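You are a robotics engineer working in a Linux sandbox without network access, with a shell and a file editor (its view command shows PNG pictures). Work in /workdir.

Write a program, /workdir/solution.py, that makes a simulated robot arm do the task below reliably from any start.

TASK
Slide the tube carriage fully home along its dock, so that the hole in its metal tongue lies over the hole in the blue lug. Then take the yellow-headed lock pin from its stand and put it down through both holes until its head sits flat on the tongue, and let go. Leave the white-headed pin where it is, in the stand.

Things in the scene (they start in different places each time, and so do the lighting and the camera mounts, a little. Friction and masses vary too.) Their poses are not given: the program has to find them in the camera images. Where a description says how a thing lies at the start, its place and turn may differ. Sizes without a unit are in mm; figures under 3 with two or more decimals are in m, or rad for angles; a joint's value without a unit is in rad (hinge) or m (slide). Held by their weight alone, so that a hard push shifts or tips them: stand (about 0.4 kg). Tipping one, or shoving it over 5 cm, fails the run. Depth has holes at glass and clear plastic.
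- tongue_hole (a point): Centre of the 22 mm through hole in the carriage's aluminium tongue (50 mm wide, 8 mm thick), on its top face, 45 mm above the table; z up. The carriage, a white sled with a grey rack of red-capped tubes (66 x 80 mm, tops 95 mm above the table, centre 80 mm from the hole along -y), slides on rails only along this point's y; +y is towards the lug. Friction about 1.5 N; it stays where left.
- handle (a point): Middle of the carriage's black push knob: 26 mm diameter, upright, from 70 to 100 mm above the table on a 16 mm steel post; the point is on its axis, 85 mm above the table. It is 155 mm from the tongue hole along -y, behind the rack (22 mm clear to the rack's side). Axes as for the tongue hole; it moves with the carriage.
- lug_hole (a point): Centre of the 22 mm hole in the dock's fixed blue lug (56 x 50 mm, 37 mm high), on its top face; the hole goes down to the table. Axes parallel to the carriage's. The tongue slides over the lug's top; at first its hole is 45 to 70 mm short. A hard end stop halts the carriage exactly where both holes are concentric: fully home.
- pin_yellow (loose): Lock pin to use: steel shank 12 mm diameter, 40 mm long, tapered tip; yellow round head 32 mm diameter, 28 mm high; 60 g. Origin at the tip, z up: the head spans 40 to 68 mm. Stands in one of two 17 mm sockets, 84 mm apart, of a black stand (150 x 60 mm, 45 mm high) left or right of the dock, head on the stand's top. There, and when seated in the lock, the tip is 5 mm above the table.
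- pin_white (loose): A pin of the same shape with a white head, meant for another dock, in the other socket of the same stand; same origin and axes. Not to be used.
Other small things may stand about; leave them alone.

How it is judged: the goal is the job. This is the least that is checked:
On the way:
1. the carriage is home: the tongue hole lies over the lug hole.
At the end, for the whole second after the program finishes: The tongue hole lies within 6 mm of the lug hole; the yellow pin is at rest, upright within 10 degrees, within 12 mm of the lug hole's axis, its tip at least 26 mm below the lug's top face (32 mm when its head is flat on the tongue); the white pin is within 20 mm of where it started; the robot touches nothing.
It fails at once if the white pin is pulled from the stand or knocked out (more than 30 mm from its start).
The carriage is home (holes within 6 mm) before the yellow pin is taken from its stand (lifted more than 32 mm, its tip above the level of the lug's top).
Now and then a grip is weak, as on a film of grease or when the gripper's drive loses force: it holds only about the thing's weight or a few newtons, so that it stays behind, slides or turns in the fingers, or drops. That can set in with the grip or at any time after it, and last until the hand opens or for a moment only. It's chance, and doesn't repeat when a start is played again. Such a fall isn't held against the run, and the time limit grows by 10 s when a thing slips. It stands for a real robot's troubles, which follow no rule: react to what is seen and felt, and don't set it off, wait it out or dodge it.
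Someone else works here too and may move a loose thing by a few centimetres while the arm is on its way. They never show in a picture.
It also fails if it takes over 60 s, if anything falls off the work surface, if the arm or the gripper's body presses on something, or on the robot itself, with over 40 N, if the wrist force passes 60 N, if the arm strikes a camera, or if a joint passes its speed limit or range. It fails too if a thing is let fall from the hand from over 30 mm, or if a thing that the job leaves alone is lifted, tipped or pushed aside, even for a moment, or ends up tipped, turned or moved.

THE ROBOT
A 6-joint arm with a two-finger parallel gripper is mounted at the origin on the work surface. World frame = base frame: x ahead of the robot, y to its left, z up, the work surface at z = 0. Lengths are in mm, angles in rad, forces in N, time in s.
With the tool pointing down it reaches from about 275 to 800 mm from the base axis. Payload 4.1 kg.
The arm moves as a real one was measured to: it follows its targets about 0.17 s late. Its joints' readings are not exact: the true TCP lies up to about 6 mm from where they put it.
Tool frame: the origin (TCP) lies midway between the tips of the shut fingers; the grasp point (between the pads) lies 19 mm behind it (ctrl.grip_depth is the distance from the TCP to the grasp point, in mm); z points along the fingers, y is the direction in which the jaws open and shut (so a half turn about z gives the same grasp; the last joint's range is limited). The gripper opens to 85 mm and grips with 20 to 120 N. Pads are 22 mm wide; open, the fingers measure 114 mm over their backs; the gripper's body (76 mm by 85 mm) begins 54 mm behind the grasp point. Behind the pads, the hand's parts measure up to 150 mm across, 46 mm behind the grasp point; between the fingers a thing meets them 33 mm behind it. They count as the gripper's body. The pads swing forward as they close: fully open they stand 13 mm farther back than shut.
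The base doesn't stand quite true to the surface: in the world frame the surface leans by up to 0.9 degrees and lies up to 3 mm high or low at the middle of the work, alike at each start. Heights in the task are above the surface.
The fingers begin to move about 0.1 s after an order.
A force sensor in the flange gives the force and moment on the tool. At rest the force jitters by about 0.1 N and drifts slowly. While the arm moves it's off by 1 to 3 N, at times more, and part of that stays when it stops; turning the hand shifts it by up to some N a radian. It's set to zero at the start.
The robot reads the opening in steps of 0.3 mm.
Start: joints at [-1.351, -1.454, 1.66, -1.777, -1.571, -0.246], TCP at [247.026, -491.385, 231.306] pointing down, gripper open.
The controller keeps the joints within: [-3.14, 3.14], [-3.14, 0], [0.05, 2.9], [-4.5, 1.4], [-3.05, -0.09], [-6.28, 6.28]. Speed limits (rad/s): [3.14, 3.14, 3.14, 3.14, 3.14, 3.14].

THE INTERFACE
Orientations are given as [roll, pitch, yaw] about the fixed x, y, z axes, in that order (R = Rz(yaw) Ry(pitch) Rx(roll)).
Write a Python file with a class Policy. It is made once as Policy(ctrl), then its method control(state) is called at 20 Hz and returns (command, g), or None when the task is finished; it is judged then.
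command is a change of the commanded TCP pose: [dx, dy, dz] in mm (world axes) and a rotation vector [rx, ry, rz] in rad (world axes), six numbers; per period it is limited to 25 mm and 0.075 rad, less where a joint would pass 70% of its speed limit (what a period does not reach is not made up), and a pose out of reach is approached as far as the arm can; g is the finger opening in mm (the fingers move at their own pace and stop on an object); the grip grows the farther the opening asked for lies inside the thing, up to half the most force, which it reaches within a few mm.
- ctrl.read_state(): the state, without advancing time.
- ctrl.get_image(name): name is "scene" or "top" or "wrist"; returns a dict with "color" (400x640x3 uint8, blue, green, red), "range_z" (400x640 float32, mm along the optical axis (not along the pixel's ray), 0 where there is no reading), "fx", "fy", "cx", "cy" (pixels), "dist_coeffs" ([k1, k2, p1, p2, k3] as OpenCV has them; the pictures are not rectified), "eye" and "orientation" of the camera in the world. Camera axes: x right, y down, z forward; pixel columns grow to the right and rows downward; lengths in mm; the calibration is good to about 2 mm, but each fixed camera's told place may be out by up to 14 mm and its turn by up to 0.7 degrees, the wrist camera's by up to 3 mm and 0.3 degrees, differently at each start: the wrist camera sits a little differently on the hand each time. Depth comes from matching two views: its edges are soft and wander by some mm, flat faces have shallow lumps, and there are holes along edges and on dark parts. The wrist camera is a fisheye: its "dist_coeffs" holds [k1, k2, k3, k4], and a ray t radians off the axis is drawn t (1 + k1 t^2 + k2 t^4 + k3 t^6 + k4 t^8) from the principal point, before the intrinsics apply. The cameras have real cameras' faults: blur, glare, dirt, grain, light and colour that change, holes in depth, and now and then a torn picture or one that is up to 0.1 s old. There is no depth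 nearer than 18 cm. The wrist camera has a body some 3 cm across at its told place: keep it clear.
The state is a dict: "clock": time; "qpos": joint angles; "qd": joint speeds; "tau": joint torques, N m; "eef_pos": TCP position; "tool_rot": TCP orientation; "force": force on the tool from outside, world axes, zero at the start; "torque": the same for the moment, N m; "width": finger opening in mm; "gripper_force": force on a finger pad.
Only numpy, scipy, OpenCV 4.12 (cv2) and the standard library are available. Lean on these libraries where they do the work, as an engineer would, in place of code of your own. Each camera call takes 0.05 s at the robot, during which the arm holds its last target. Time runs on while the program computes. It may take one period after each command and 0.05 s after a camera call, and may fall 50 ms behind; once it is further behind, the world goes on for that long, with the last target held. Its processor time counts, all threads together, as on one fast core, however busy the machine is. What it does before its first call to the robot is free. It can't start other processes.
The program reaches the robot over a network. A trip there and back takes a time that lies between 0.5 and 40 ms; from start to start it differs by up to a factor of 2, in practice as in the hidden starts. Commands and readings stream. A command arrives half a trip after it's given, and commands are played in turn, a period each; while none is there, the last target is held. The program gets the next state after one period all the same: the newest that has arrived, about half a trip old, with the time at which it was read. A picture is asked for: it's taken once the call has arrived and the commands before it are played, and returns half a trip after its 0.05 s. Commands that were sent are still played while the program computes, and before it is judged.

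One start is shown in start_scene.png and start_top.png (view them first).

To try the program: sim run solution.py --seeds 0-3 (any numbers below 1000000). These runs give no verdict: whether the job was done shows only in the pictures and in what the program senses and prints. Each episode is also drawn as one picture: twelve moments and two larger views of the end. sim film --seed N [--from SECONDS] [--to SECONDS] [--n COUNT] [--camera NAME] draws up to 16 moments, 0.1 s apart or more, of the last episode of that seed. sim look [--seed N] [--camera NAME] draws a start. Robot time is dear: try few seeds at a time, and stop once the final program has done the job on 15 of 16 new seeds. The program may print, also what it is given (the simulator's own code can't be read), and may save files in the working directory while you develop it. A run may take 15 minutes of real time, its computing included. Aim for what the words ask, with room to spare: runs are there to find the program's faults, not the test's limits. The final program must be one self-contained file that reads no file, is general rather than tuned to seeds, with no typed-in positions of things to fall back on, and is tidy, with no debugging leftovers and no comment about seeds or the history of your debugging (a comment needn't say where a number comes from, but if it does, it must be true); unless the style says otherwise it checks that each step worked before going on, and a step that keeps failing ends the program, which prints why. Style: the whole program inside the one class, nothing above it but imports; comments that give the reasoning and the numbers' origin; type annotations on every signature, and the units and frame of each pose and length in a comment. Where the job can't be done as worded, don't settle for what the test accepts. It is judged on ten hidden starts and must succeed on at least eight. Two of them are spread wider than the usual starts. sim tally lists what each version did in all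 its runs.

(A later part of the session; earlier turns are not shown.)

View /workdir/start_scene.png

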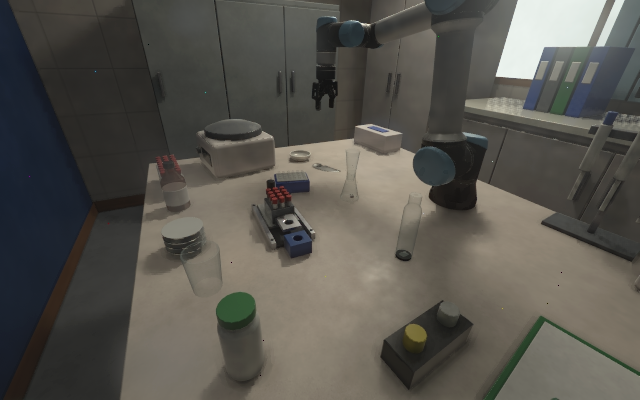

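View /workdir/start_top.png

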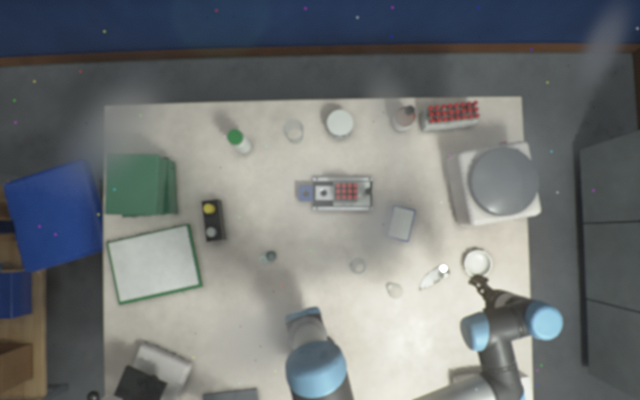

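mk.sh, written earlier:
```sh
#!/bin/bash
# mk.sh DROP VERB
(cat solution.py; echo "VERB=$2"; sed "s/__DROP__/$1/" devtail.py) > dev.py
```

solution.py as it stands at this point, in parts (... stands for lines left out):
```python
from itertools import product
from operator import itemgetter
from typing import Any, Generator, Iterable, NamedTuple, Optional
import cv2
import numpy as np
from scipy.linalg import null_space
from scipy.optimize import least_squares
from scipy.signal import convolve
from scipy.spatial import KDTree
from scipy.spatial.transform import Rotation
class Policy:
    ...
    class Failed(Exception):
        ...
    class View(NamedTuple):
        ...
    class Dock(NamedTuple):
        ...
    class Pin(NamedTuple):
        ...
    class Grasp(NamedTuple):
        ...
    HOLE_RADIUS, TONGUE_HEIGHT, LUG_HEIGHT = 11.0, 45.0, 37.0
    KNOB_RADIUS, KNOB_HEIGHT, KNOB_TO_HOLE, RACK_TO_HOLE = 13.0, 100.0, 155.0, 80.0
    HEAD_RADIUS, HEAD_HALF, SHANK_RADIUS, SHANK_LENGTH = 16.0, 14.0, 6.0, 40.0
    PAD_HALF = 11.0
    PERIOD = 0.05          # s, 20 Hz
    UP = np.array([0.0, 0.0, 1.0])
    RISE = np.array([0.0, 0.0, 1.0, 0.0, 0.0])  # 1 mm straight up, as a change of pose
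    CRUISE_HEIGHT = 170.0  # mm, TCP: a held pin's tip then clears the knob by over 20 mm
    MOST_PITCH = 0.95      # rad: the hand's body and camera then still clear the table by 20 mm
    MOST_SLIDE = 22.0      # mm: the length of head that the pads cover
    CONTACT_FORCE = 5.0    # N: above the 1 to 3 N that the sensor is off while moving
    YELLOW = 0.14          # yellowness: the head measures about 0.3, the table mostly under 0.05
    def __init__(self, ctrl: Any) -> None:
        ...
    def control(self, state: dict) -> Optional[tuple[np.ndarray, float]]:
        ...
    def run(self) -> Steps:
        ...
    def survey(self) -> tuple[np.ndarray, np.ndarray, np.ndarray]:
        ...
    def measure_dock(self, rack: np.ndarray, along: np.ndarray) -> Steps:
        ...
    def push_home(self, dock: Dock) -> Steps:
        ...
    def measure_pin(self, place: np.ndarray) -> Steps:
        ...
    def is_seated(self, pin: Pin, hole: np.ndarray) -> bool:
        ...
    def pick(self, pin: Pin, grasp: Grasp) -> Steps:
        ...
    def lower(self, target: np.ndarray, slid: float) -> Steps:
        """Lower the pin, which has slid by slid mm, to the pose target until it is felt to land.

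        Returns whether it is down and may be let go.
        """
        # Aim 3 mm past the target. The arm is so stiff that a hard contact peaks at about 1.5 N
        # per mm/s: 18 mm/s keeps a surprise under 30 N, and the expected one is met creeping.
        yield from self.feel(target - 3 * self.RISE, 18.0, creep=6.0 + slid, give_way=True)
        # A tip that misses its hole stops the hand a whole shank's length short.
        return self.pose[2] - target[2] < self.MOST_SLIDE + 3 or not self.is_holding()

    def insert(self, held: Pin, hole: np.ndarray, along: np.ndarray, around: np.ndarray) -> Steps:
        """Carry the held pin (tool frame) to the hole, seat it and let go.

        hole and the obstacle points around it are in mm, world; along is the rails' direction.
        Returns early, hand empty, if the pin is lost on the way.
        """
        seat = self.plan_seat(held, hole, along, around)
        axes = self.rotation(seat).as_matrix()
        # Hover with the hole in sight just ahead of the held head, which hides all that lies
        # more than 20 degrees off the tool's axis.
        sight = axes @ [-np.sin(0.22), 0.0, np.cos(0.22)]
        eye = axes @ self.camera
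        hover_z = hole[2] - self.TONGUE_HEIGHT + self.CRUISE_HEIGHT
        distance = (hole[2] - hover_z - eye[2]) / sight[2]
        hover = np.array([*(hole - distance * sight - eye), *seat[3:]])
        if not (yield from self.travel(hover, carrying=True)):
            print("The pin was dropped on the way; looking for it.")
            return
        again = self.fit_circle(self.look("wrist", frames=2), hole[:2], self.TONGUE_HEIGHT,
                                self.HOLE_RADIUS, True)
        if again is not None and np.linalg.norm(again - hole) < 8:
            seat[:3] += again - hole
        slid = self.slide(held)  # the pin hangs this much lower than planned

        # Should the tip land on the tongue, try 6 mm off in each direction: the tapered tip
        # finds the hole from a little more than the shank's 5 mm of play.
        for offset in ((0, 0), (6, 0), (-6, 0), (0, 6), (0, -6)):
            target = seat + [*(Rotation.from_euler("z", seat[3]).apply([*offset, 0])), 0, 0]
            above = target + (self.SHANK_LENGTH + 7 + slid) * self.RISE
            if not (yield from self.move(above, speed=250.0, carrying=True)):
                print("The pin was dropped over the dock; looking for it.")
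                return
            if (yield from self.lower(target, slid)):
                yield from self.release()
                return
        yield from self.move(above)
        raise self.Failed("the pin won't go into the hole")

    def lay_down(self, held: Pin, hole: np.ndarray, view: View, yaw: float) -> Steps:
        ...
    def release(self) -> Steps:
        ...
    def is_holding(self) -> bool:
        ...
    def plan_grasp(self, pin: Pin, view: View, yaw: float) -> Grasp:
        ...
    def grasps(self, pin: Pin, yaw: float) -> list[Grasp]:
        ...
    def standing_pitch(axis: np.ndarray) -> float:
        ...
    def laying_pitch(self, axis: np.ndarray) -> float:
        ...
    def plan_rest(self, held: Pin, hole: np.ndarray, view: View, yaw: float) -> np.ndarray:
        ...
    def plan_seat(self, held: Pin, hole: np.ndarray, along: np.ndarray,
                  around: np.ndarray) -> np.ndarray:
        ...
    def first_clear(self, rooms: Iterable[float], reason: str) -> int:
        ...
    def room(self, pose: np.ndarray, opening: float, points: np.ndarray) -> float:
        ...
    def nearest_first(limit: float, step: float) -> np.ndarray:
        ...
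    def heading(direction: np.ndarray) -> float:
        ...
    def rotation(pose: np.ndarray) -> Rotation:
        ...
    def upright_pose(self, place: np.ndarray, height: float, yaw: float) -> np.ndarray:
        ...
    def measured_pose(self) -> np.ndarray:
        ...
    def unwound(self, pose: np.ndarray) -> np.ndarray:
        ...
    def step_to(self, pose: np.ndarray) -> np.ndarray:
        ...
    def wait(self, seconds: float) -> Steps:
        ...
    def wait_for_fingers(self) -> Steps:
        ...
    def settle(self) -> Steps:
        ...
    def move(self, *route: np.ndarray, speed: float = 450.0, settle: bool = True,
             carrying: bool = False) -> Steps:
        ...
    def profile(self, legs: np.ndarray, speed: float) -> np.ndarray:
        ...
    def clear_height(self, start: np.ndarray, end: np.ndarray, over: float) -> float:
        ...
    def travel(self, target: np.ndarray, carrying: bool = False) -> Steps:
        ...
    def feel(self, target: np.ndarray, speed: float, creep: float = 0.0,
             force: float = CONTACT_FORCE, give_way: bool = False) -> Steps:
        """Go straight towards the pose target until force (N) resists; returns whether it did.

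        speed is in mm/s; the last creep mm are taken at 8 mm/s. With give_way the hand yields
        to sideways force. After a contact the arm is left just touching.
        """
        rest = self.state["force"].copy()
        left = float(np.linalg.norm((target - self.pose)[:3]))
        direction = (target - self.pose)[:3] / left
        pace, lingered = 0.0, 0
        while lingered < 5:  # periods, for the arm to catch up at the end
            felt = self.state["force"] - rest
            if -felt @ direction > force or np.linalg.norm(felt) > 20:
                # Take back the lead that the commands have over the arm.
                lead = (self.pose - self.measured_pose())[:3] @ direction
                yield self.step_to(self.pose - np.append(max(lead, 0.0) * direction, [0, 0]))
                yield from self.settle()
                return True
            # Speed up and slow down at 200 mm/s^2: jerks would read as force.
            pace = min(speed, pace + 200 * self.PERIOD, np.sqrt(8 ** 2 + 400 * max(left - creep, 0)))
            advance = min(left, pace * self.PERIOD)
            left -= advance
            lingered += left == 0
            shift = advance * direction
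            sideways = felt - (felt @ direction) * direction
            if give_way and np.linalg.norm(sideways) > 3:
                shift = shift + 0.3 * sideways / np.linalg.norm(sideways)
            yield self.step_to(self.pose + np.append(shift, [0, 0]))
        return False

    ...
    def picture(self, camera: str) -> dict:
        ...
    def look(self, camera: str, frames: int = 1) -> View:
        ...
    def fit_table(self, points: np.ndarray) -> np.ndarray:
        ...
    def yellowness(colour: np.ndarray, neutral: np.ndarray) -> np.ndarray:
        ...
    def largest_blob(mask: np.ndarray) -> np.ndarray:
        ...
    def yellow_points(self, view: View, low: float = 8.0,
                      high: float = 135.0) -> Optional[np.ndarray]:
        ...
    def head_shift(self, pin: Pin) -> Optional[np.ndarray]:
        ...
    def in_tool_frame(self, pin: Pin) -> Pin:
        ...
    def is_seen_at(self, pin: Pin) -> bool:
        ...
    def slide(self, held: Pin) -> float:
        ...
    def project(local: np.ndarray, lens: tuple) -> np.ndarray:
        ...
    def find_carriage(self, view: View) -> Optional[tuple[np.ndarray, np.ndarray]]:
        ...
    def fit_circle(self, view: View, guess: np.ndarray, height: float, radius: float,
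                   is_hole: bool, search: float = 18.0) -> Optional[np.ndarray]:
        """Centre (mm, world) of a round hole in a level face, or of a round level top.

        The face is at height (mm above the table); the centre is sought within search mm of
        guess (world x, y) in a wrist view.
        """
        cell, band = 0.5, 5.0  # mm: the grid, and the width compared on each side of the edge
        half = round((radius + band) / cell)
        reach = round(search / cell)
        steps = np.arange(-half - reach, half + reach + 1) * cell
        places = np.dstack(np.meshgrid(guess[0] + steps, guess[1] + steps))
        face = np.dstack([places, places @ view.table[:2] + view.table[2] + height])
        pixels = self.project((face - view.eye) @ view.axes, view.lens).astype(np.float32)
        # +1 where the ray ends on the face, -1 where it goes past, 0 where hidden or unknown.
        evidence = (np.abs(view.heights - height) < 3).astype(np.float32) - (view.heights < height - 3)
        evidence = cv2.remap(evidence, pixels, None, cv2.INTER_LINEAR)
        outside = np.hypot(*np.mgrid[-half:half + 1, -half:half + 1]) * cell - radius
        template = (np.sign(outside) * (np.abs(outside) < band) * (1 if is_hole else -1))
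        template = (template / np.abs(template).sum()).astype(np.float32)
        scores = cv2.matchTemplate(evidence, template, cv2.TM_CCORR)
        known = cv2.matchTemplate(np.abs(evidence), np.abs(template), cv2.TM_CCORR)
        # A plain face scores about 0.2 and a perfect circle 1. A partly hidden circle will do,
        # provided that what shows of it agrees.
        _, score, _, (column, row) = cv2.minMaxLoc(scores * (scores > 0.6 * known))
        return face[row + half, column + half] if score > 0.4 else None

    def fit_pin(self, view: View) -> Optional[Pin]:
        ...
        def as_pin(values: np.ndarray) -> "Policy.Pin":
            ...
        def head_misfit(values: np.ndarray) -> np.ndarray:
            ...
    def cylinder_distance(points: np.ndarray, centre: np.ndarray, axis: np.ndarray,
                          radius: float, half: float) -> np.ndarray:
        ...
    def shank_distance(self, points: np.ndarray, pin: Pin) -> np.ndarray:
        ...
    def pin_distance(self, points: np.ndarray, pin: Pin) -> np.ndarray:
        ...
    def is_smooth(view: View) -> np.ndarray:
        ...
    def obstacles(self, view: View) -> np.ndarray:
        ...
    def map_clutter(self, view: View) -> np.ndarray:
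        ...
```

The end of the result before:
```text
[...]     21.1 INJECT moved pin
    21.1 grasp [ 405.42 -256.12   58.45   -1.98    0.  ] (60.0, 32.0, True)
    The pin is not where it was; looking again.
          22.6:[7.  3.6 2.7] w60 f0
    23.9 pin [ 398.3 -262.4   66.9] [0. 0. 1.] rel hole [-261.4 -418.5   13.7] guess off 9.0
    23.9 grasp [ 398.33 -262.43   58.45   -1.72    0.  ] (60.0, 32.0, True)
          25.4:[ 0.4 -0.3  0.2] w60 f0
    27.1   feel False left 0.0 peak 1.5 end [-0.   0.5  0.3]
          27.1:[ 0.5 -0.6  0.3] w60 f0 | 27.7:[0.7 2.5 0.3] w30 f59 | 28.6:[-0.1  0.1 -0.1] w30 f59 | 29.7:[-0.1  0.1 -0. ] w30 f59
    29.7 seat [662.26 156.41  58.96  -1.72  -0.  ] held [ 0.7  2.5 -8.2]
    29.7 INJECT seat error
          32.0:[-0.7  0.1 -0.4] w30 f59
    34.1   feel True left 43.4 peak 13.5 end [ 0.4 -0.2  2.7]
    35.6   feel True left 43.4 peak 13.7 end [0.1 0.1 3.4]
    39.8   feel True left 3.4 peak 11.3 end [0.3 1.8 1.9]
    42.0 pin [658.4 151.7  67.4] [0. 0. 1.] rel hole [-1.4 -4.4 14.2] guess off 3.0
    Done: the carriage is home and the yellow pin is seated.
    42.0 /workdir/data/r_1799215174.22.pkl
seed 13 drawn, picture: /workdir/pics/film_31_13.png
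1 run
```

```bash
cd /workdir; sed -i 's/scores > 0.6 \* known/scores > 0.5 * known/' solution.py; sed -n '365,900p' solution.py; awk 'length>104{print FILENAME": "FNR": "length}' solution.py; python3 -m pyflakes solution.py 2>&1 | head
```

```text
        yield from self.wait_for_fingers()
        yield from self.move(self.pose + 45 * self.RISE, settle=False)

    def is_holding(self) -> bool:
        """Whether the pin is between the pads: on it they read 2 mm under size, without it 10."""
        return bool(self.state["width"] > self.diameter - 6)

    # ------------------------------------------------------------------ planning

    def plan_grasp(self, pin: Pin, view: View, yaw: float) -> Grasp:
        """The best grasp of the pin (world) that is clear of all else, if possible near yaw."""
        points = self.obstacles(view)
        points = points[self.pin_distance(points, pin) > 5]
        grasps = self.grasps(pin, yaw)
        rooms = (self.room(grasp.pose, grasp.opening, points) for grasp in grasps)
        return grasps[self.first_clear(rooms, "there is no room to grip the pin where it lies")]

    def grasps(self, pin: Pin, yaw: float) -> list[Grasp]:
        """The grasps of a pin (world), best first: direct, little pitch, wide open, near yaw."""
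        # The jaws must cross the pin's axis. Any yaw does that if it stands, on tip or head.
        upright = pin.axis[2] > np.cos(0.15)
        if abs(pin.axis[2]) > np.cos(0.15):
            turns = self.nearest_first(np.pi, 0.26)
        else:
            turns = np.array([0.0, np.pi]) + self.heading(pin.axis) - yaw
        ranked = []
        for turn, pitch in product(turns, [0.0] if upright else self.nearest_first(0.9, 0.15)):
            axes = self.rotation(np.array([0, 0, 0, yaw + turn, pitch])).as_matrix()
            axis = axes.T @ pin.axis
            # The fingertips stop 5.5 mm above an upright head's underside. The pads' corners
            # hang lower on a leaning hand, so other grips are shallower.
            reach = axes[:, 2] * (self.HEAD_HALF - 5.5 if upright else 4.0)
            parts = [(pin.centre, self.HEAD_RADIUS)]
            if axis[0] > 0 and axis[2] > -0.05:  # by the shank, the head must be clear and in sight
                parts.append((pin.centre - 32 * pin.axis, self.SHANK_RADIUS))
            for (middle, radius), play in product(parts, (14.0, 7.0)):
                stand, lay = self.standing_pitch(axis), self.laying_pitch(axis)
                direct = radius == self.HEAD_RADIUS and abs(stand) <= self.MOST_PITCH
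                later = abs(stand if direct else lay)
                if later <= self.MOST_PITCH:
                    cost = (2 * (not direct) + max(abs(pitch), later) + 0.3 * (play < 10)
                            + 0.1 * (1 - np.cos(turn)) + 0.2 * (stand > 0.15))
                    pose = np.array([*(middle + reach), yaw + turn, pitch])
                    ranked.append((cost, self.Grasp(pose, 2 * (radius + play), 2 * radius, direct)))
        return [grasp for _, grasp in sorted(ranked, key=itemgetter(0))]

    @staticmethod
    def standing_pitch(axis: np.ndarray) -> float:
        """The hand's pitch at which a held pin with this axis (tool frame) is upright."""
        return -float(np.arctan2(axis[0], -axis[2]))

    def laying_pitch(self, axis: np.ndarray) -> float:
        """The hand's least pitch at which a held pin with this axis (tool frame) is level."""
        return self.standing_pitch(axis) % np.pi - np.pi / 2

    def plan_rest(self, held: Pin, hole: np.ndarray, view: View, yaw: float) -> np.ndarray:
        """A pose that lays the held pin (tool frame) where a direct grasp has room."""
        # Spots well inside the reach, with 65 mm free for the pin, by the length of the detour.
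        spots = np.mgrid[0:700:25, -700:700:25].reshape(2, -1).T
        spots = spots[np.abs(np.hypot(*spots.T) - 530) < 140]
        points = self.obstacles(view)
        taken = KDTree(np.vstack([points[:, :2], self.clutter[:, :2]]))
        spots = spots[taken.query(spots)[0] > 65]
        detours = np.hypot(*(spots - self.pose[:2]).T) + np.hypot(*(spots - hole[:2]).T)
        spots = spots[np.argsort(detours)[:40]]
        poses, pins = [], []
        for spot, turn in product(spots, self.nearest_first(np.pi, np.pi / 2)):
            centre = np.array([*spot, self.table @ [*spot, 1.0] + self.HEAD_RADIUS])
            pose = np.array([*centre, self.pose[3] + turn, self.laying_pitch(held.axis)])
            pose[:3] -= self.rotation(pose).apply(held.centre)
            poses.append(pose)
            pins.append(self.Pin(centre, self.rotation(pose).apply(held.axis)))
        rooms = (min(self.room(pose, 60.0, points), self.room(self.grasps(pin, yaw)[0].pose, 60.0, points))
                 for pose, pin in zip(poses, pins))
        return poses[self.first_clear(rooms, "there is no free place to lay the pin down")]

    def plan_seat(self, held: Pin, hole: np.ndarray, along: np.ndarray,
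                  around: np.ndarray) -> np.ndarray:
        """The pose that stands the held pin (tool frame) in the hole (mm, world)."""
        pitch = self.standing_pitch(held.axis)
        # Jaws across the rails, and any lean away from the rack.
        yaw = self.heading(along if pitch > 0.15 else -along)
        poses = []
        for turn in self.nearest_first(1.1, 0.26):
            pose = np.array([*(hole + self.HEAD_HALF * self.UP), yaw + turn, pitch])
            pose[:3] -= self.rotation(pose).apply(held.centre)
            poses.append(pose)
        rooms = (self.room(pose, self.diameter + 16, around) for pose in poses)
        return poses[self.first_clear(rooms, "there is no room for the hand at the hole")]

    def first_clear(self, rooms: Iterable[float], reason: str) -> int:
        """Index of the first option with full room, else of the roomiest if it has a third."""
        seen = []
        for room in rooms:
            if room >= 1:
                return len(seen)
            seen.append(room)
        if max(seen, default=0) < 1 / 3:
            raise self.Failed(reason)
        return int(np.argmax(seen))

    def room(self, pose: np.ndarray, opening: float, points: np.ndarray) -> float:
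        """The hand's least distance from the points (mm, world), as a share of what is wanted."""
        if not 275 < np.linalg.norm((pose[:3] - self.rotation(pose).apply([0, 0, 250]))[:2]) < 800:
            return 0.0  # the wrist, about 250 mm behind the TCP, would be out of reach
        local = self.rotation(pose).inv().apply(points - pose[:3])
        local[:, 1] = np.abs(local[:, 1])
        eye_x, _, eye_z = self.camera
        # Boxes round the parts: low corner, high corner (mm, tool frame, mirrored in y) and the
        # distance wanted (mm). The sizes are the robot description's where it gives them.
        parts = (((-11, 6, -25), (11, opening / 2 + 9, 0), 3.0),                      # fingertip
                 ((-14, 6, -50), (14, opening / 2 + 25, -25), 3.0),                   # finger
                 ((-20, 0, -130), (20, 75, -50), 9.0),                                # linkage
                 ((-38, 0, -200), (38, 43, -73), 12.0),                               # body
                 ((-60, 0, -320), (60, 60, -200), 20.0),                              # wrist
                 ((0, 0, eye_z - 20), (eye_x + 20, 24, eye_z + 20), 20.0))            # camera
        shares = [np.linalg.norm(local - np.clip(local, low, high), axis=1) / wanted
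                  for low, high, wanted in parts]
        return float(np.sort(np.min(shares, axis=0))[:3].max())  # two stray points don't count

    @staticmethod
    def nearest_first(limit: float, step: float) -> np.ndarray:
        """Angles 0, +step, -step, +2 step, ... up to limit (rad)."""
        angles = np.arange(step, limit + 1e-6, step)
        return np.append(0.0, np.column_stack([angles, -angles]))

    @staticmethod
    def heading(direction: np.ndarray) -> float:
        """Yaw (rad) of a world direction."""
        return float(np.arctan2(direction[1], direction[0]))

    @staticmethod
    def rotation(pose: np.ndarray) -> Rotation:
        """Rotation from the tool frame to the world at a pose."""
        return Rotation.from_euler("xyz", [np.pi, pose[4], pose[3]])

    def upright_pose(self, place: np.ndarray, height: float, yaw: float) -> np.ndarray:
        """Pose pointing down at height (mm above the table) over place (world x, y; mm)."""
        distance = np.linalg.norm(place)
        place = place * np.clip(distance, 300, 780) / distance  # as near as the reach allows
        return np.array([*place, self.table @ [*place, 1.0] + height, yaw, 0.0])

    # ------------------------------------------------------------------ moving

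    def measured_pose(self) -> np.ndarray:
        """The pose as the joints read it, its yaw on the same turn as the commanded one."""
        _, pitch, yaw = self.state["tool_rot"]
        return self.unwound(np.array([*self.state["eef_pos"], yaw, pitch]))

    def unwound(self, pose: np.ndarray) -> np.ndarray:
        """The same pose with the yaw that is nearest to the commanded one."""
        turns = np.round((pose[3] - self.pose[3]) / (2 * np.pi))
        return pose - [0.0, 0.0, 0.0, 2 * np.pi * turns, 0.0]

    def step_to(self, pose: np.ndarray) -> np.ndarray:
        """The command that takes the commanded pose to pose in one period."""
        turn = self.rotation(pose) * self.rotation(self.pose).inv()
        command = np.concatenate([pose[:3] - self.pose[:3], turn.as_rotvec()])
        self.pose = pose.copy()
        return command

    def wait(self, seconds: float) -> Steps:
        """Hold still."""
        for _ in range(round(seconds / self.PERIOD)):
            yield np.zeros(6)

    def wait_for_fingers(self) -> Steps:
        """Hold still until the fingers have stopped, for 2 s at most."""
        yield from self.wait(0.2)  # they start 0.1 s after the order
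        for _ in range(18):
            before = self.state["width"]
            yield from self.wait(0.1)
            if abs(self.state["width"] - before) < 0.2:  # less than one 0.3 mm step
                return

    def settle(self) -> Steps:
        """Hold still until the arm has caught up and stopped, for 1 s at most."""
        yield from self.wait(0.2)  # it follows 0.17 s late
        for _ in range(16):
            yield from self.wait(self.PERIOD)
            if np.abs(self.state["qd"]).max() < 0.008:  # rad/s: about 4 mm/s at the TCP
                return

    def move(self, *route: np.ndarray, speed: float = 450.0, settle: bool = True,
             carrying: bool = False) -> Steps:
        """Go in straight legs through the poses of route, at speed (mm/s) at most.

        Returns False if it was carrying the pin and lost it; the arm then stops where it is.
        """
        route = [self.unwound(pose) for pose in route]
        for pose in route:
            if abs(pose[3]) > 4.4:  # go the long way round rather than near the last joint's limit
                pose[3] -= np.copysign(2 * np.pi, pose[3])
        for _ in range(3):
            for change in self.profile(np.diff([self.pose, *route], axis=0), speed):
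                if carrying and not self.is_holding():
                    return False
                yield self.step_to(self.pose + change)
            if not settle:
                return True
            yield from self.settle()
            miss = self.measured_pose() - self.pose
            if np.linalg.norm(miss[:3]) < 1.5 and np.abs(miss[3:]).max() < 0.01:
                return not carrying or self.is_holding()
            # The controller doesn't make up what it had to cut short: go on from where it is.
            route, self.pose = route[-1:], self.pose + miss
        raise self.Failed("the arm can't reach a pose it needs")

    def profile(self, legs: np.ndarray, speed: float) -> np.ndarray:
        """Per-period changes of pose that cover the legs (changes of pose) at speed (mm/s)."""
        steps = []
        for leg in legs:
            # 450 mm/s and 1.35 rad/s are 90% of what commands may ask for.
            seconds = max(np.linalg.norm(leg[:3]) / speed, np.linalg.norm(leg[3:]) / 1.35)
            count = int(seconds / self.PERIOD) + 1
            steps += [leg / count] * count + [0 * leg] * 2
        # A running mean over 0.3 s ramps the speed (1.5 m/s^2). With the two idle periods after
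        # each leg, it rounds the corners by under 10 mm.
        return convolve(steps[:-2], np.full((6, 1), 1 / 6), method="direct")

    def clear_height(self, start: np.ndarray, end: np.ndarray, over: float) -> float:
        """TCP height (mm) that passes over mm above all between start and end (world x, y; mm)."""
        places, path = self.clutter[:, :2] - start, end - start
        shares = np.clip(places @ path / max(path @ path, 1.0), 0, 1)
        aside = np.linalg.norm(places - np.outer(shares, path), axis=1)
        # Things more than 60 mm aside count for less: the hand widens by under 45 degrees.
        needed = self.clutter[:, 2] + over - np.maximum(aside - 60, 0)
        return float(np.max(needed, initial=self.CRUISE_HEIGHT))

    def travel(self, target: np.ndarray, carrying: bool = False) -> Steps:
        """Go up, across and down to the pose target; returns False if the pin is lost."""
        height = self.clear_height(self.pose[:2], target[:2], 70.0)  # a held pin hangs 50 mm down
        level = max(self.upright_pose(target[:2], height, 0.0)[2], target[2])
        corners = []
        if level > self.pose[2] + 10:
            corners.append(self.pose + (level - self.pose[2]) * self.RISE)
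        if level > target[2] + 10:
            corners.append(target + (level - target[2]) * self.RISE)
        return (yield from self.move(*corners, target, carrying=carrying))

    def feel(self, target: np.ndarray, speed: float, creep: float = 0.0,
             force: float = CONTACT_FORCE, give_way: bool = False) -> Steps:
        """Go straight towards the pose target until force (N) resists; returns whether it did.

        speed is in mm/s; the last creep mm are taken at 8 mm/s. With give_way the hand yields
        to sideways force. After a contact the arm is left just touching.
        """
        rest = self.state["force"].copy()
        left = float(np.linalg.norm((target - self.pose)[:3]))
        direction = (target - self.pose)[:3] / left
        pace, lingered = 0.0, 0
        while lingered < 5:  # periods, for the arm to catch up at the end
            felt = self.state["force"] - rest
            if -felt @ direction > force or np.linalg.norm(felt) > 20:
                # Take back the lead that the commands have over the arm.
                lead = (self.pose - self.measured_pose())[:3] @ direction
                yield self.step_to(self.pose - np.append(max(lead, 0.0) * direction, [0, 0]))
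                yield from self.settle()
                return True
            # Speed up and slow down at 200 mm/s^2: jerks would read as force.
            pace = min(speed, pace + 200 * self.PERIOD, np.sqrt(8 ** 2 + 400 * max(left - creep, 0)))
            advance = min(left, pace * self.PERIOD)
            left -= advance
            lingered += left == 0
< truncated lines 265-294 >
...th > 0, depth, earlier["range_z"])
        depth = np.where(depth > 0, depth, np.nan)
        points = (self.rays[camera] * depth[..., None]) @ image["axes"].T + image["eye"]
        table = self.fit_table(points)
        if camera == "wrist":
            self.table = table
        heights = points[..., 2] - points[..., :2] @ table[:2] - table[2]
        return self.View(image["eye"], image["axes"], image["lens"], points, heights, table,
                         self.yellowness(image["color"], np.abs(heights) < 4) > self.YELLOW)

    def fit_table(self, points: np.ndarray) -> np.ndarray:
        """The plane z = table @ [x, y, 1] that most low points lie on (mm, world), by RANSAC."""
        sample = points[::7, ::7].reshape(-1, 3)
        sample = sample[np.abs(sample[:, 2]) < 35]  # the lean and a camera's error, together
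        if len(sample) < 100:
            raise self.Failed("a camera doesn't see the table")
        design = np.column_stack([sample[:, :2], np.ones(len(sample))])
        triples = np.random.default_rng(0).integers(len(sample), size=(80, 3))
        planes = (np.linalg.pinv(design[triples]) @ sample[triples, 2:])[..., 0]
        table = planes[np.argmax((np.abs(planes @ design.T - sample[:, 2]) < 2.5).sum(axis=1))]
        for _ in range(2):
            near = np.abs(design @ table - sample[:, 2]) < 3
            table = np.linalg.lstsq(design[near], sample[near, 2], rcond=None)[0]
        return table

    @staticmethod
    def yellowness(colour: np.ndarray, neutral: np.ndarray) -> np.ndarray:
        """Per pixel, 0 for grey to near 1, with the light's colour taken from the neutral pixels."""
        white = np.median(colour[::4, ::4][neutral[::4, ::4]], axis=0)
        balanced = cv2.GaussianBlur(colour, (3, 3), 0) * (160 / np.maximum(white, 1)).astype(np.float32)
        blue, green, red = cv2.split(balanced)
        # Red caps lack green and green lids lack red; the 30 keeps dark grain from counting.
        low, high = np.minimum(red, green), np.maximum(red, green)
        return (low - blue) / (high + 30) * (low > 0.65 * high)

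    @staticmethod
    def largest_blob(mask: np.ndarray) -> np.ndarray:
        """The mask's largest connected part."""
        count, labels, stats, _ = cv2.connectedComponentsWithStats(mask.astype(np.uint8))
        return labels == 1 + np.argmax(stats[1:, cv2.CC_STAT_AREA]) if count > 1 else mask

    def yellow_points(self, view: View, low: float = 8.0,
                      high: float = 135.0) -> Optional[np.ndarray]:
        """Points (mm, world) of the largest yellow patch in reach between two heights (mm)."""
        in_reach = np.hypot(view.points[..., 0], view.points[..., 1]) < 830
        found = view.points[self.largest_blob(
            view.yellow & in_reach & (view.heights > low) & (view.heights < high))]
        if len(found) == 0:
            return None
        pixel = np.linalg.norm(found[0] - view.eye) / view.lens[0][0, 0]  # its size there, mm
        return found if len(found) * pixel ** 2 > 200 else None  # a quarter of the head's top

    def head_shift(self, pin: Pin) -> Optional[np.ndarray]:
        """How far the head appears from where pin (tool frame) has it; None if it isn't near.

        The shift is across the line of sight (mm, tool frame). This near there is no depth, and
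        glare washes out patches of the colour, so the head's whole outline is matched.
        """
        image = self.picture("wrist")
        to_camera = image["axes"].T @ self.rotation(self.pose).as_matrix()
        angles = np.linspace(0, 2 * np.pi, 24, endpoint=False)
        rim = self.HEAD_RADIUS * np.column_stack([np.cos(angles), np.sin(angles)]) @ null_space([pin.axis]).T
        rims = np.vstack([pin.centre + end * self.HEAD_HALF * pin.axis + rim for end in (1, -1)])
        local = (np.vstack([pin.centre, rims]) - self.camera) @ to_camera.T
        pixels = np.round(self.project(local, image["lens"])).astype(np.int32)

        band, reach = 9, 45  # pixels: compared on each side of the outline; searched (some 15 mm)
        corner = pixels.min(axis=0) - band
        width, height = pixels.max(axis=0) + band + 1 - corner
        shape = cv2.fillConvexPoly(np.zeros((height, width), np.float32), cv2.convexHull(pixels - corner), 1)
        disc = cv2.getStructuringElement(cv2.MORPH_ELLIPSE, (2 * band + 1, 2 * band + 1))
        inside, outside = shape - cv2.erode(shape, disc), cv2.dilate(shape, disc) - shape
        grey = cv2.cvtColor(image["color"], cv2.COLOR_BGR2GRAY)
        yellow = np.clip(self.yellowness(image["color"], grey >= np.median(grey)) / self.YELLOW, 0, 1)
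        window = cv2.getRectSubPix(yellow, (int(width) + 2 * reach, int(height) + 2 * reach),
                                   (corner[0] + (width - 1) / 2, corner[1] + (height - 1) / 2))
        scores = cv2.matchTemplate(window, inside / inside.sum() - outside / outside.sum(), cv2.TM_CCORR)
        _, score, _, best = cv2.minMaxLoc(scores)
        if score < 0.35:  # a perfect outline scores 1
            return None
        column, row = np.clip(pixels[0] + best - reach, 0, np.array(grey.shape[::-1]) - 1)
        ray = to_camera.T @ self.rays["wrist"][row, column]
        expected = pin.centre - self.camera
        return ray * np.linalg.norm(expected) / np.linalg.norm(ray) - expected

    def in_tool_frame(self, pin: Pin) -> Pin:
        """A world pin as it lies in the tool frame now."""
        to_tool = self.rotation(self.pose).inv()
        return self.Pin(to_tool.apply(pin.centre - self.pose[:3]), to_tool.apply(pin.axis))

    def is_seen_at(self, pin: Pin) -> bool:
        """Whether the wrist camera shows the head within 6 mm of where pin (world) has it."""
        shift = self.head_shift(self.in_tool_frame(pin))
        return shift is not None and bool(np.linalg.norm(shift) < 6)

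    def slide(self, held: Pin) -> float:
        """How far (mm) the pin has slid along the pads from where held (tool frame) has it."""
        shift = self.head_shift(held)
        if shift is None:
            return self.MOST_SLIDE
        # The camera looks at the head 28 degrees off the tool's axis.
        return min(float(np.linalg.norm(shift) / np.sin(np.radians(28))), self.MOST_SLIDE)

    @staticmethod
    def project(local: np.ndarray, lens: tuple) -> np.ndarray:
        """Wrist camera pixels (column, row) of points in its own frame (mm)."""
        flat = local[..., :2] / local[..., 2:]
        return cv2.fisheye.distortPoints(flat.reshape(-1, 1, 2), *lens).reshape(flat.shape)

    def find_carriage(self, view: View) -> Optional[tuple[np.ndarray, np.ndarray]]:
        """The rack's centre (world x, y; mm) and the direction to the lug, from heights alone."""
        cell, size = 5.0, 420  # mm and cells: a map 1.05 m to each side of the base
        seen = (view.heights > -10) & (np.abs(view.points[..., :2]) < 850).all(axis=2)
        cells = np.round(view.points[seen][:, :2] / cell).astype(int) + size // 2
        relief = np.full((size, size), -np.inf)
        np.maximum.at(relief, tuple(cells.T), view.heights[seen])

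        # Spots on the carriage: x, y from the rack's centre, lowest and highest height (mm).
        spots = [(x, y, 62, 102) for x in (-24, 0, 24) for y in (-30, 0, 30)]        # rack
        spots += [(x, -75 + y, 85, 108) for x in (-5, 5) for y in (-5, 5)] * 2       # knob
        spots += [(x, y, 39, 52) for x in (-17, 17) for y in (65, 80, 95)]           # tongue
        spots += [(x, y, 30, 43) for x in (-18, 18) for y in (132, 143)]             # lug
        spots += [(x, y, -10, 33) for x in (-44, 44) for y in range(-75, 150, 30)]   # beside
        spots += [(x, y, -10, 33) for x in (-20, 20) for y in (-52, -98)]            # behind
        spots = np.array(spots, float)
        racks = cv2.blur(((relief > 62) & (relief < 102)).astype(np.float32), (11, 11))
        centres = np.argwhere(racks > 0.5)
        best, found = 0.7, None  # the share of spots that must fit
        for angle in np.radians(np.arange(0, 360, 3)):
            along = np.array([np.cos(angle), np.sin(angle)])
            offsets = np.outer(spots[:, 0], [along[1], -along[0]]) + np.outer(spots[:, 1], along)
            at = centres[:, None] + np.round(offsets / cell).astype(int)
            heights = relief[at[..., 0], at[..., 1]]
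            # A spot that is hidden counts for half.
            scores = np.where(np.isinf(heights), 0.5,
                              (heights > spots[:, 2]) & (heights < spots[:, 3])).mean(axis=1)
            if np.max(scores, initial=0) > best:
                best = scores.max()
                found = (centres[scores == best].mean(axis=0) - size // 2) * cell, along
        return found

    def fit_circle(self, view: View, guess: np.ndarray, height: float, radius: float,
                   is_hole: bool, search: float = 18.0) -> Optional[np.ndarray]:
        """Centre (mm, world) of a round hole in a level face, or of a round level top.

        The face is at height (mm above the table); the centre is sought within search mm of
        guess (world x, y) in a wrist view.
        """
        cell, band = 0.5, 5.0  # mm: the grid, and the width compared on each side of the edge
        half = round((radius + band) / cell)
        reach = round(search / cell)
        steps = np.arange(-half - reach, half + reach + 1) * cell
        places = np.dstack(np.meshgrid(guess[0] + steps, guess[1] + steps))
        face = np.dstack([places, places @ view.table[:2] + view.table[2] + height])
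        pixels = self.project((face - view.eye) @ view.axes, view.lens).astype(np.float32)
        # +1 where the ray ends on the face, -1 where it goes past, 0 where hidden or unknown.
        evidence = (np.abs(view.heights - height) < 3).astype(np.float32) - (view.heights < height - 3)
        evidence = cv2.remap(evidence, pixels, None, cv2.INTER_LINEAR)
        outside = np.hypot(*np.mgrid[-half:half + 1, -half:half + 1]) * cell - radius
        template = (np.sign(outside) * (np.abs(outside) < band) * (1 if is_hole else -1))
        template = (template / np.abs(template).sum()).astype(np.float32)
        scores = cv2.matchTemplate(evidence, template, cv2.TM_CCORR)
        known = cv2.matchTemplate(np.abs(evidence), np.abs(template), cv2.TM_CCORR)
        # A plain face scores about 0.2 and a perfect circle 1. A partly hidden circle will do,
        # provided that what shows of it agrees.
        _, score, _, (column, row) = cv2.minMaxLoc(scores * (scores > 0.5 * known))
        return face[row + half, column + half] if score > 0.4 else None

    def fit_pin(self, view: View) -> Optional[Pin]:
        """The yellow pin's pose (world) in a wrist view, however it stands or lies."""
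        head = self.yellow_points(view._replace(yellow=view.yellow & self.is_smooth(view)))
        if head is None:
            return None
        head = head[::len(head) // 250 + 1]

        def as_pin(values: np.ndarray) -> "Policy.Pin":
            """values: the head's centre (mm, world) and an axis of any length."""
            return self.Pin(values[:3], values[3:] / np.linalg.norm(values[3:]))

        def head_misfit(values: np.ndarray) -> np.ndarray:
            """Distances (mm) from the head's surface, and a term that fixes the axis' length."""
            distances = self.cylinder_distance(head, *as_pin(values), self.HEAD_RADIUS, self.HEAD_HALF)
            return np.append(distances, np.linalg.norm(values[3:]) - 1)

        # The head is about as long as it is wide, so start from each way it might point.
        inward = head.mean(axis=0) - view.eye
        centre = head.mean(axis=0) + 13 * inward / np.linalg.norm(inward)
        fits = [least_squares(head_misfit, [*centre, *axis], loss="soft_l1", max_nfev=25,
                              x_scale=[1, 1, 1, 0.1, 0.1, 0.1])
                for axis in ((0, 0, 1), (1, 0, 0), (0, 1, 0), (0.7, 0.7, 0), (0.7, -0.7, 0))]
        best = fits[int(np.argmin([fit.cost for fit in fits]))]
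        if np.median(np.abs(best.fun)) > 1.5:
            return None
        centre, axis = as_pin(best.x)
        axis = axis * np.sign(axis[2])

        # The shank shows which end is which; if it is nowhere in sight it is under the head.
        others = view.points[~view.yellow & (view.heights > 3)]
        others = others[np.linalg.norm(others - centre, axis=1) < 60]
        counts = [np.sum(np.abs(self.shank_distance(others, self.Pin(centre, side * axis))) < 2.5)
                  for side in (1, -1)]
        if counts[1] > max(counts[0], 100):
            axis = -axis
        if axis[2] < np.cos(0.15):
            return self.Pin(centre, axis)
        # Upright, only the flat top shows well: its outline places the head best.
        top = centre[2] + self.HEAD_HALF - view.table @ [*centre[:2], 1.0]
        circle = self.fit_circle(view, centre[:2], top, self.HEAD_RADIUS, False, search=12.0)
        if circle is None:
            return None
        flat = axis[2] > np.cos(0.05)  # within the fit's scatter of standing flat
        return self.Pin(circle - self.HEAD_HALF * (self.UP if flat else axis),
                        self.UP if flat else axis)

    @staticmethod
    def cylinder_distance(points: np.ndarray, centre: np.ndarray, axis: np.ndarray,
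                          radius: float, half: float) -> np.ndarray:
        """Signed distances of points from a solid cylinder of half length half (mm, one frame)."""
        axial = (points - centre) @ axis
        radial = np.linalg.norm(points - centre - np.outer(axial, axis), axis=1) - radius
        axial = np.abs(axial) - half
        return (np.hypot(np.maximum(radial, 0), np.maximum(axial, 0))
                + np.minimum(np.maximum(radial, axial), 0))

    def shank_distance(self, points: np.ndarray, pin: Pin) -> np.ndarray:
        """Signed distances of points from the pin's shank (mm, world)."""
        half = self.SHANK_LENGTH / 2
        middle = pin.centre - (self.HEAD_HALF + half) * pin.axis
        return self.cylinder_distance(points, middle, pin.axis, self.SHANK_RADIUS, half)

    def pin_distance(self, points: np.ndarray, pin: Pin) -> np.ndarray:
        """Signed distances of points from the whole pin (mm, world)."""
        return np.minimum(self.shank_distance(points, pin),
                          self.cylinder_distance(points, *pin, self.HEAD_RADIUS, self.HEAD_HALF))

    @staticmethod
    def is_smooth(view: View) -> np.ndarray:
        """Pixels away from steps in height, where soft depth puts points in mid air."""
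        heights = cv2.medianBlur(np.nan_to_num(view.heights, nan=-100).astype(np.float32), 3)
        return cv2.morphologyEx(heights, cv2.MORPH_GRADIENT, np.ones((3, 3), np.uint8)) < 5

    def obstacles(self, view: View) -> np.ndarray:
        """Points (mm, world) that the hand must avoid: all in a wrist view, and the tall things."""
solution.py: 437: 107
solution.py: 719: 109
solution.py: 727: 109
solution.py: 734: 105
```

```bash
cd /workdir; python3 - <<'E'
s=open('solution.py').read()
def rep(a,b):
    global s
    assert s.count(a)==1,a
    s=s.replace(a,b)
rep("give_way=True","carrying=True");rep("give_way: bool","carrying: bool");rep("if give_way and np","if carrying and np")
rep('''at 8 mm/s. With give_way the hand yields
        to sideways force. After a contact the arm is left just touching.''','''at 8 mm/s. When carrying the pin, the hand
        yields to sideways force, and stops if it is lost. After a contact it is left just touching.''')
rep('''            felt = self.state["force"] - rest
''','''            if carrying and not self.is_holding():
                return False
            felt = self.state["force"] - rest
''')
rep('''min(self.room(pose, 60.0, points), self.room(self.grasps(pin, yaw)[0].pose, 60.0, points))
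                 for pose, pin in zip(poses, pins))''','''min(self.room(pose, 60.0, points),
                     self.room(self.grasps(pin, yaw)[0].pose, 60.0, points))
                 for pose, pin in zip(poses, pins))''')
rep('''        rim = self.HEAD_RADIUS * np.column_stack([np.cos(angles), np.sin(angles)]) @ null_space([pin.axis]).T
''','''        circle = self.HEAD_RADIUS * np.column_stack([np.cos(angles), np.sin(angles)])
        rim = circle @ null_space([pin.axis]).T
''')
rep('''        shape = cv2.fillConvexPoly(np.zeros((height, width), np.float32), cv2.convexHull(pixels - corner), 1)
''','''        shape = np.zeros((height, width), np.float32)
        cv2.fillConvexPoly(shape, cv2.convexHull(pixels - corner), 1)
''')
rep('''        scores = cv2.matchTemplate(window, inside / inside.sum() - outside / outside.sum(), cv2.TM_CCORR)
        _, score, _, best = cv2.minMaxLoc(scores)''','''        template = inside / inside.sum() - outside / outside.sum()
        _, score, _, best = cv2.minMaxLoc(cv2.matchTemplate(window, template, cv2.TM_CCORR))''')
rep('''                    cost = (2 *''','''                    # The last term avoids having the camera on the hand's low side at the hole.
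                    cost = (2 *''')
rep("in sight\n                parts.append((pin.centre - 32 * pin.axis, self.SHANK_RADIUS))","in sight\n                parts.append((pin.centre - 32 * pin.axis, self.SHANK_RADIUS))  # pads 7 mm off it")
rep("for (middle, radius), play in product(parts, (14.0, 7.0)):","for (middle, radius), play in product(parts, (14.0, 7.0)):  # mm free on each side")
rep("# A plain face scores about 0.2 and","# A plain face scores under 0.25 and")
open('solution.py','w').write(s)
E
sim run solution.py --seeds 100-107
```

```text
seed 100: ran (27.55 s)
  peaks (forces smoothed over 0.04 s; joint_speed as a share of its limit): {'wrist_N': 12.65, 'joint_speed': 0.48}
  printed:
    Done: the carriage is home and the yellow pin is seated.
seed 101: ran (38.73 s)
  peaks (forces smoothed over 0.04 s; joint_speed as a share of its limit): {'wrist_N': 11.51, 'joint_speed': 0.4}
  printed:
    The grip is weak; putting the pin back for a new one.
    Done: the carriage is home and the yellow pin is seated.
seed 102: ran (29.5 s)
  peaks (forces smoothed over 0.04 s; joint_speed as a share of its limit): {'wrist_N': 13.12, 'joint_speed': 0.45}
  printed:
    Done: the carriage is home and the yellow pin is seated.
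seed 103: ran (36.0 s)
  peaks (forces smoothed over 0.04 s; joint_speed as a share of its limit): {'wrist_N': 11.32, 'joint_speed': 0.33}
  printed:
    The grip is weak; putting the pin back for a new one.
    Done: the carriage is home and the yellow pin is seated.
seed 104: ran (28.65 s)
  peaks (forces smoothed over 0.04 s; joint_speed as a share of its limit): {'wrist_N': 9.61, 'joint_speed': 0.46}
  printed:
    Done: the carriage is home and the yellow pin is seated.
seed 105: ran (28.51 s)
  peaks (forces smoothed over 0.04 s; joint_speed as a share of its limit): {'wrist_N': 12.33, 'joint_speed': 0.39}
  printed:
    Done: the carriage is home and the yellow pin is seated.
seed 106: ran (26.56 s)
  peaks (forces smoothed over 0.04 s; joint_speed as a share of its limit): {'wrist_N': 12.5, 'joint_speed': 0.42}
  printed:
    Done: the carriage is home and the yellow pin is seated.
seed 107: ran (28.45 s)
  peaks (forces smoothed over 0.04 s; joint_speed as a share of its limit): {'wrist_N': 12.45, 'joint_speed': 0.4}
  printed:
    Done: the carriage is home and the yellow pin is seated.
seed 100 drawn, picture: /workdir/pics/film_39_100.png
seed 101 drawn, picture: /workdir/pics/film_39_101.png
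seed 102 drawn, picture: /workdir/pics/film_39_102.png
seed 103 drawn, picture: /workdir/pics/film_39_103.png
seed 104 drawn, picture: /workdir/pics/film_39_104.png
seed 105 drawn, picture: /workdir/pics/film_39_105.png
seed 106 drawn, picture: /workdir/pics/film_39_106.png
seed 107 drawn, picture: /workdir/pics/film_39_107.png
8 run
```

```bash
cd /workdir; sim run solution.py --seeds 108-115
```

```text
seed 108: ran (29.9 s)
  peaks (forces smoothed over 0.04 s; joint_speed as a share of its limit): {'wrist_N': 11.49, 'joint_speed': 0.4}
  printed:
    Done: the carriage is home and the yellow pin is seated.
seed 109: ran (20.64 s)
  peaks (forces smoothed over 0.04 s; joint_speed as a share of its limit): {'wrist_N': 9.42, 'joint_speed': 0.41}
  printed:
    Stopped: there is no room for the hand at the hole.
seed 110: ran (26.64 s)
  peaks (forces smoothed over 0.04 s; joint_speed as a share of its limit): {'wrist_N': 12.2, 'joint_speed': 0.38}
  printed:
    Done: the carriage is home and the yellow pin is seated.
seed 111: ran (26.17 s)
  peaks (forces smoothed over 0.04 s; joint_speed as a share of its limit): {'wrist_N': 13.44, 'joint_speed': 0.45}
  printed:
    Done: the carriage is home and the yellow pin is seated.
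seed 112: ran (26.62 s)
  peaks (forces smoothed over 0.04 s; joint_speed as a share of its limit): {'wrist_N': 11.78, 'joint_speed': 0.48}
  printed:
    Done: the carriage is home and the yellow pin is seated.
seed 113: ran (28.88 s)
  peaks (forces smoothed over 0.04 s; joint_speed as a share of its limit): {'wrist_N': 16.16, 'joint_speed': 0.45}
  printed:
    Done: the carriage is home and the yellow pin is seated.
seed 114: ran (26.3 s)
  peaks (forces smoothed over 0.04 s; joint_speed as a share of its limit): {'wrist_N': 12.12, 'joint_speed': 0.37}
  printed:
    Done: the carriage is home and the yellow pin is seated.
seed 115: ran (30.08 s)
  peaks (forces smoothed over 0.04 s; joint_speed as a share of its limit): {'wrist_N': 11.83, 'joint_speed': 0.35}
  printed:
    Done: the carriage is home and the yellow pin is seated.
seed 108 drawn, picture: /workdir/pics/film_47_108.png
seed 109 drawn, picture: /workdir/pics/film_47_109.png
seed 110 drawn, picture: /workdir/pics/film_47_110.png
seed 111 drawn, picture: /workdir/pics/film_47_111.png
seed 112 drawn, picture: /workdir/pics/film_47_112.png
seed 113 drawn, picture: /workdir/pics/film_47_113.png
seed 114 drawn, picture: /workdir/pics/film_47_114.png
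seed 115 drawn, picture: /workdir/pics/film_47_115.png
8 run
```

View /workdir/pics/film_47_109.png

```bash
cd /workdir; mv data/r_* old/; ./mk.sh 0 1; cat >> dev.py <<'E'

Dev=Policy
class Policy(Dev):
    def room(s,pose,o,pts):
        r=super().room(pose,o,pts)
        loc=s.rotation(pose).inv().apply(pts-pose[:3]);k=(np.abs(loc[:,0])<100)&(np.abs(loc[:,1])<90)&(loc[:,2]<-60)
        s.t('   room',pose.round(2),round(r,2),k.sum(),pts[k][:3].round().tolist());return r
E
sim run dev.py --seeds 109
```

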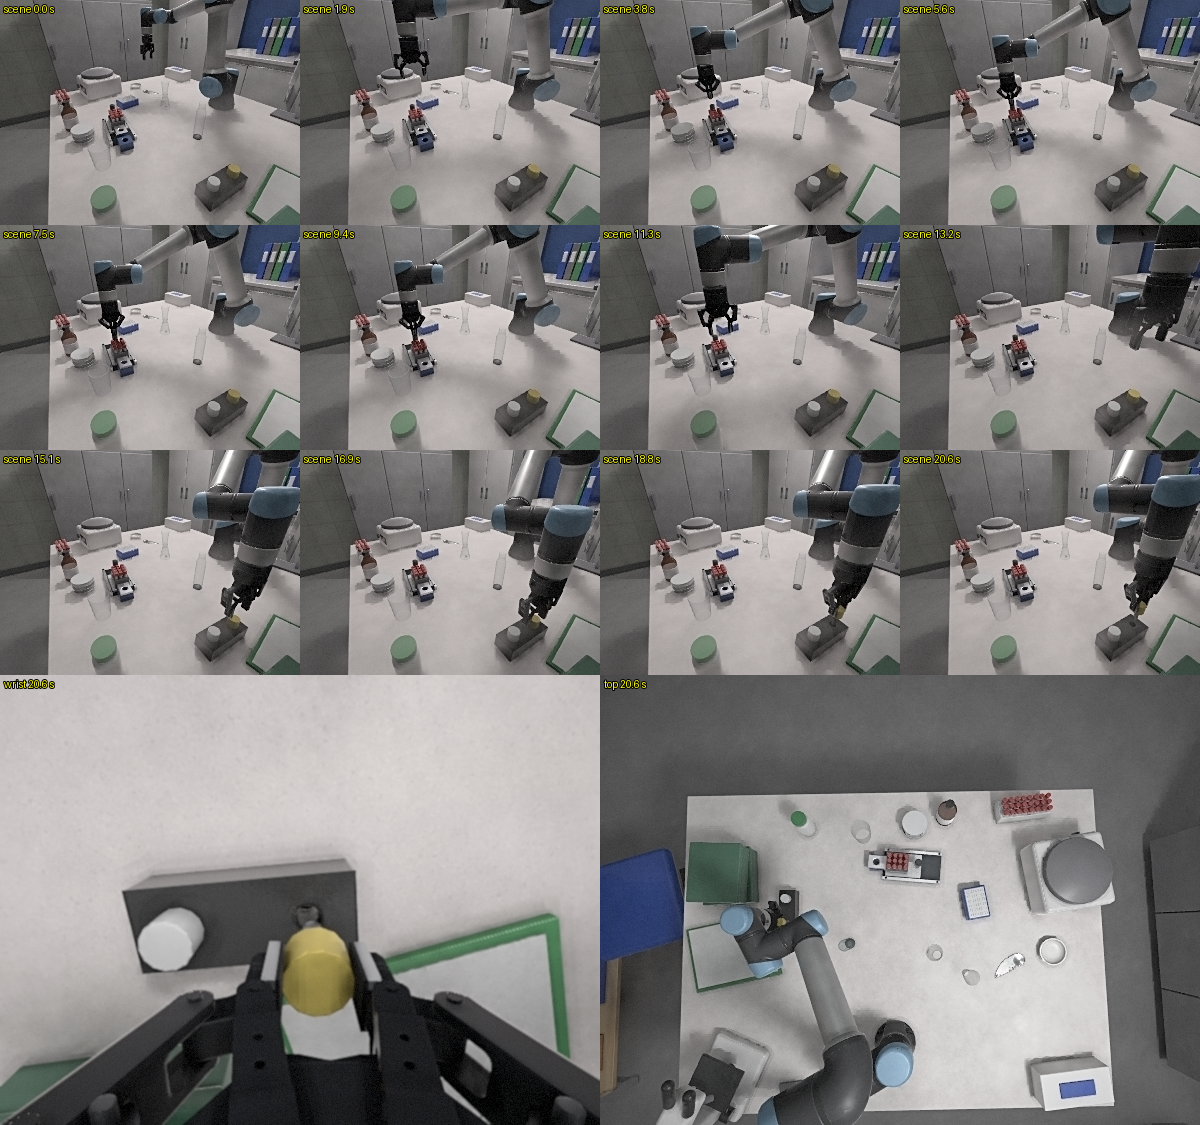

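```text
seed 109: ran (20.82 s, 0.17 s of it while the program computed)
  peaks (forces smoothed over 0.04 s; joint_speed as a share of its limit): {'wrist_N': 9.42, 'joint_speed': 0.41}
  printed:
    2.4 dock lug [662.1  52.1  45.5] ang -6 gap 65.6 span 152.6
    5.3   feel False left 0.0 peak 2.0 end [-0.4  0.1 -1.2]
    9.1   feel True left 4.9 peak 11.2 end [-0.2 -4.8 -1.1]
    11.4 home: hole-lug [0.5 3.  8.4]
    13.9 pin [447.1 388.4  63.2] [0. 0. 1.] rel hole [-215.5  333.3    9.3] guess off 8.0
    13.9    room [447.12 388.36  54.71  -1.67   0.  ] 1.22 0 []
    13.9 grasp [447.12 388.36  54.71  -1.67   0.  ] (60.0, 32.0, True)
          15.0:[-0.8 -0.8 -0.3] w60 f0
    16.7   feel False left 0.0 peak 1.5 end [0.  0.1 0. ]
          16.7:[-0.4 -0.6 -0.2] w60 f0 | 17.3:[-0.1  3.5 -0.2] w30 f59 | 18.2:[0.1 0.5 0. ] w30 f59 | 19.3:[0.1 0.5 0. ] w30 f59
    19.3    room [666.1   54.59  59.2   -1.67  -0.  ] 0.0 225 [[695.0, 53.0, 154.0], [762.0, 130.0, 124.0], [762.0, 123.0, 124.0]]
    19.3    room [666.11  55.5   59.2   -1.41  -0.  ] 0.0 152 [[695.0, 53.0, 154.0], [744.0, 126.0, 124.0], [733.0, 89.0, 124.0]]
    19.3    room [665.85  53.72  59.2   -1.93  -0.  ] 0.0 305 [[695.0, 53.0, 154.0], [783.0, 116.0, 125.0], [783.0, 109.0, 125.0]]
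    19.3    room [665.88  56.38  59.2   -1.15  -0.  ] 0.0 129 [[695.0, 53.0, 154.0], [733.0, 89.0, 124.0], [733.0, 82.0, 124.0]]
    19.3    room [665.39  52.93  59.2   -2.19  -0.  ] 0.0 252 [[695.0, 53.0, 154.0], [789.0, 82.0, 125.0], [786.0, 88.0, 125.0]]
    19.3    room [665.44  57.18  59.2   -0.89  -0.  ] 0.0 143 [[695.0, 53.0, 154.0], [768.0, 72.0, 125.0], [765.0, 75.0, 125.0]]
    19.3    room [664.74  52.29  59.2   -2.45  -0.  ] 0.01 185 [[695.0, 53.0, 154.0], [775.0, 71.0, 125.0], [772.0, 75.0, 125.0]]
    19.3    room [664.81  57.83  59.2   -0.63  -0.  ] 0.0 207 [[695.0, 53.0, 154.0], [782.0, 82.0, 125.0], [782.0, 75.0, 125.0]]
    19.3    room [663.95  51.84  59.2   -2.71  -0.  ] 0.0 163 [[695.0, 53.0, 154.0], [733.0, 89.0, 124.0], [733.0, 82.0, 124.0]]
    Stopped: there is no room for the hand at the hole.
    19.3 /workdir/data/r_1799215434.06.pkl
seed 109 drawn, picture: /workdir/pics/film_48_109.png
1 run
```

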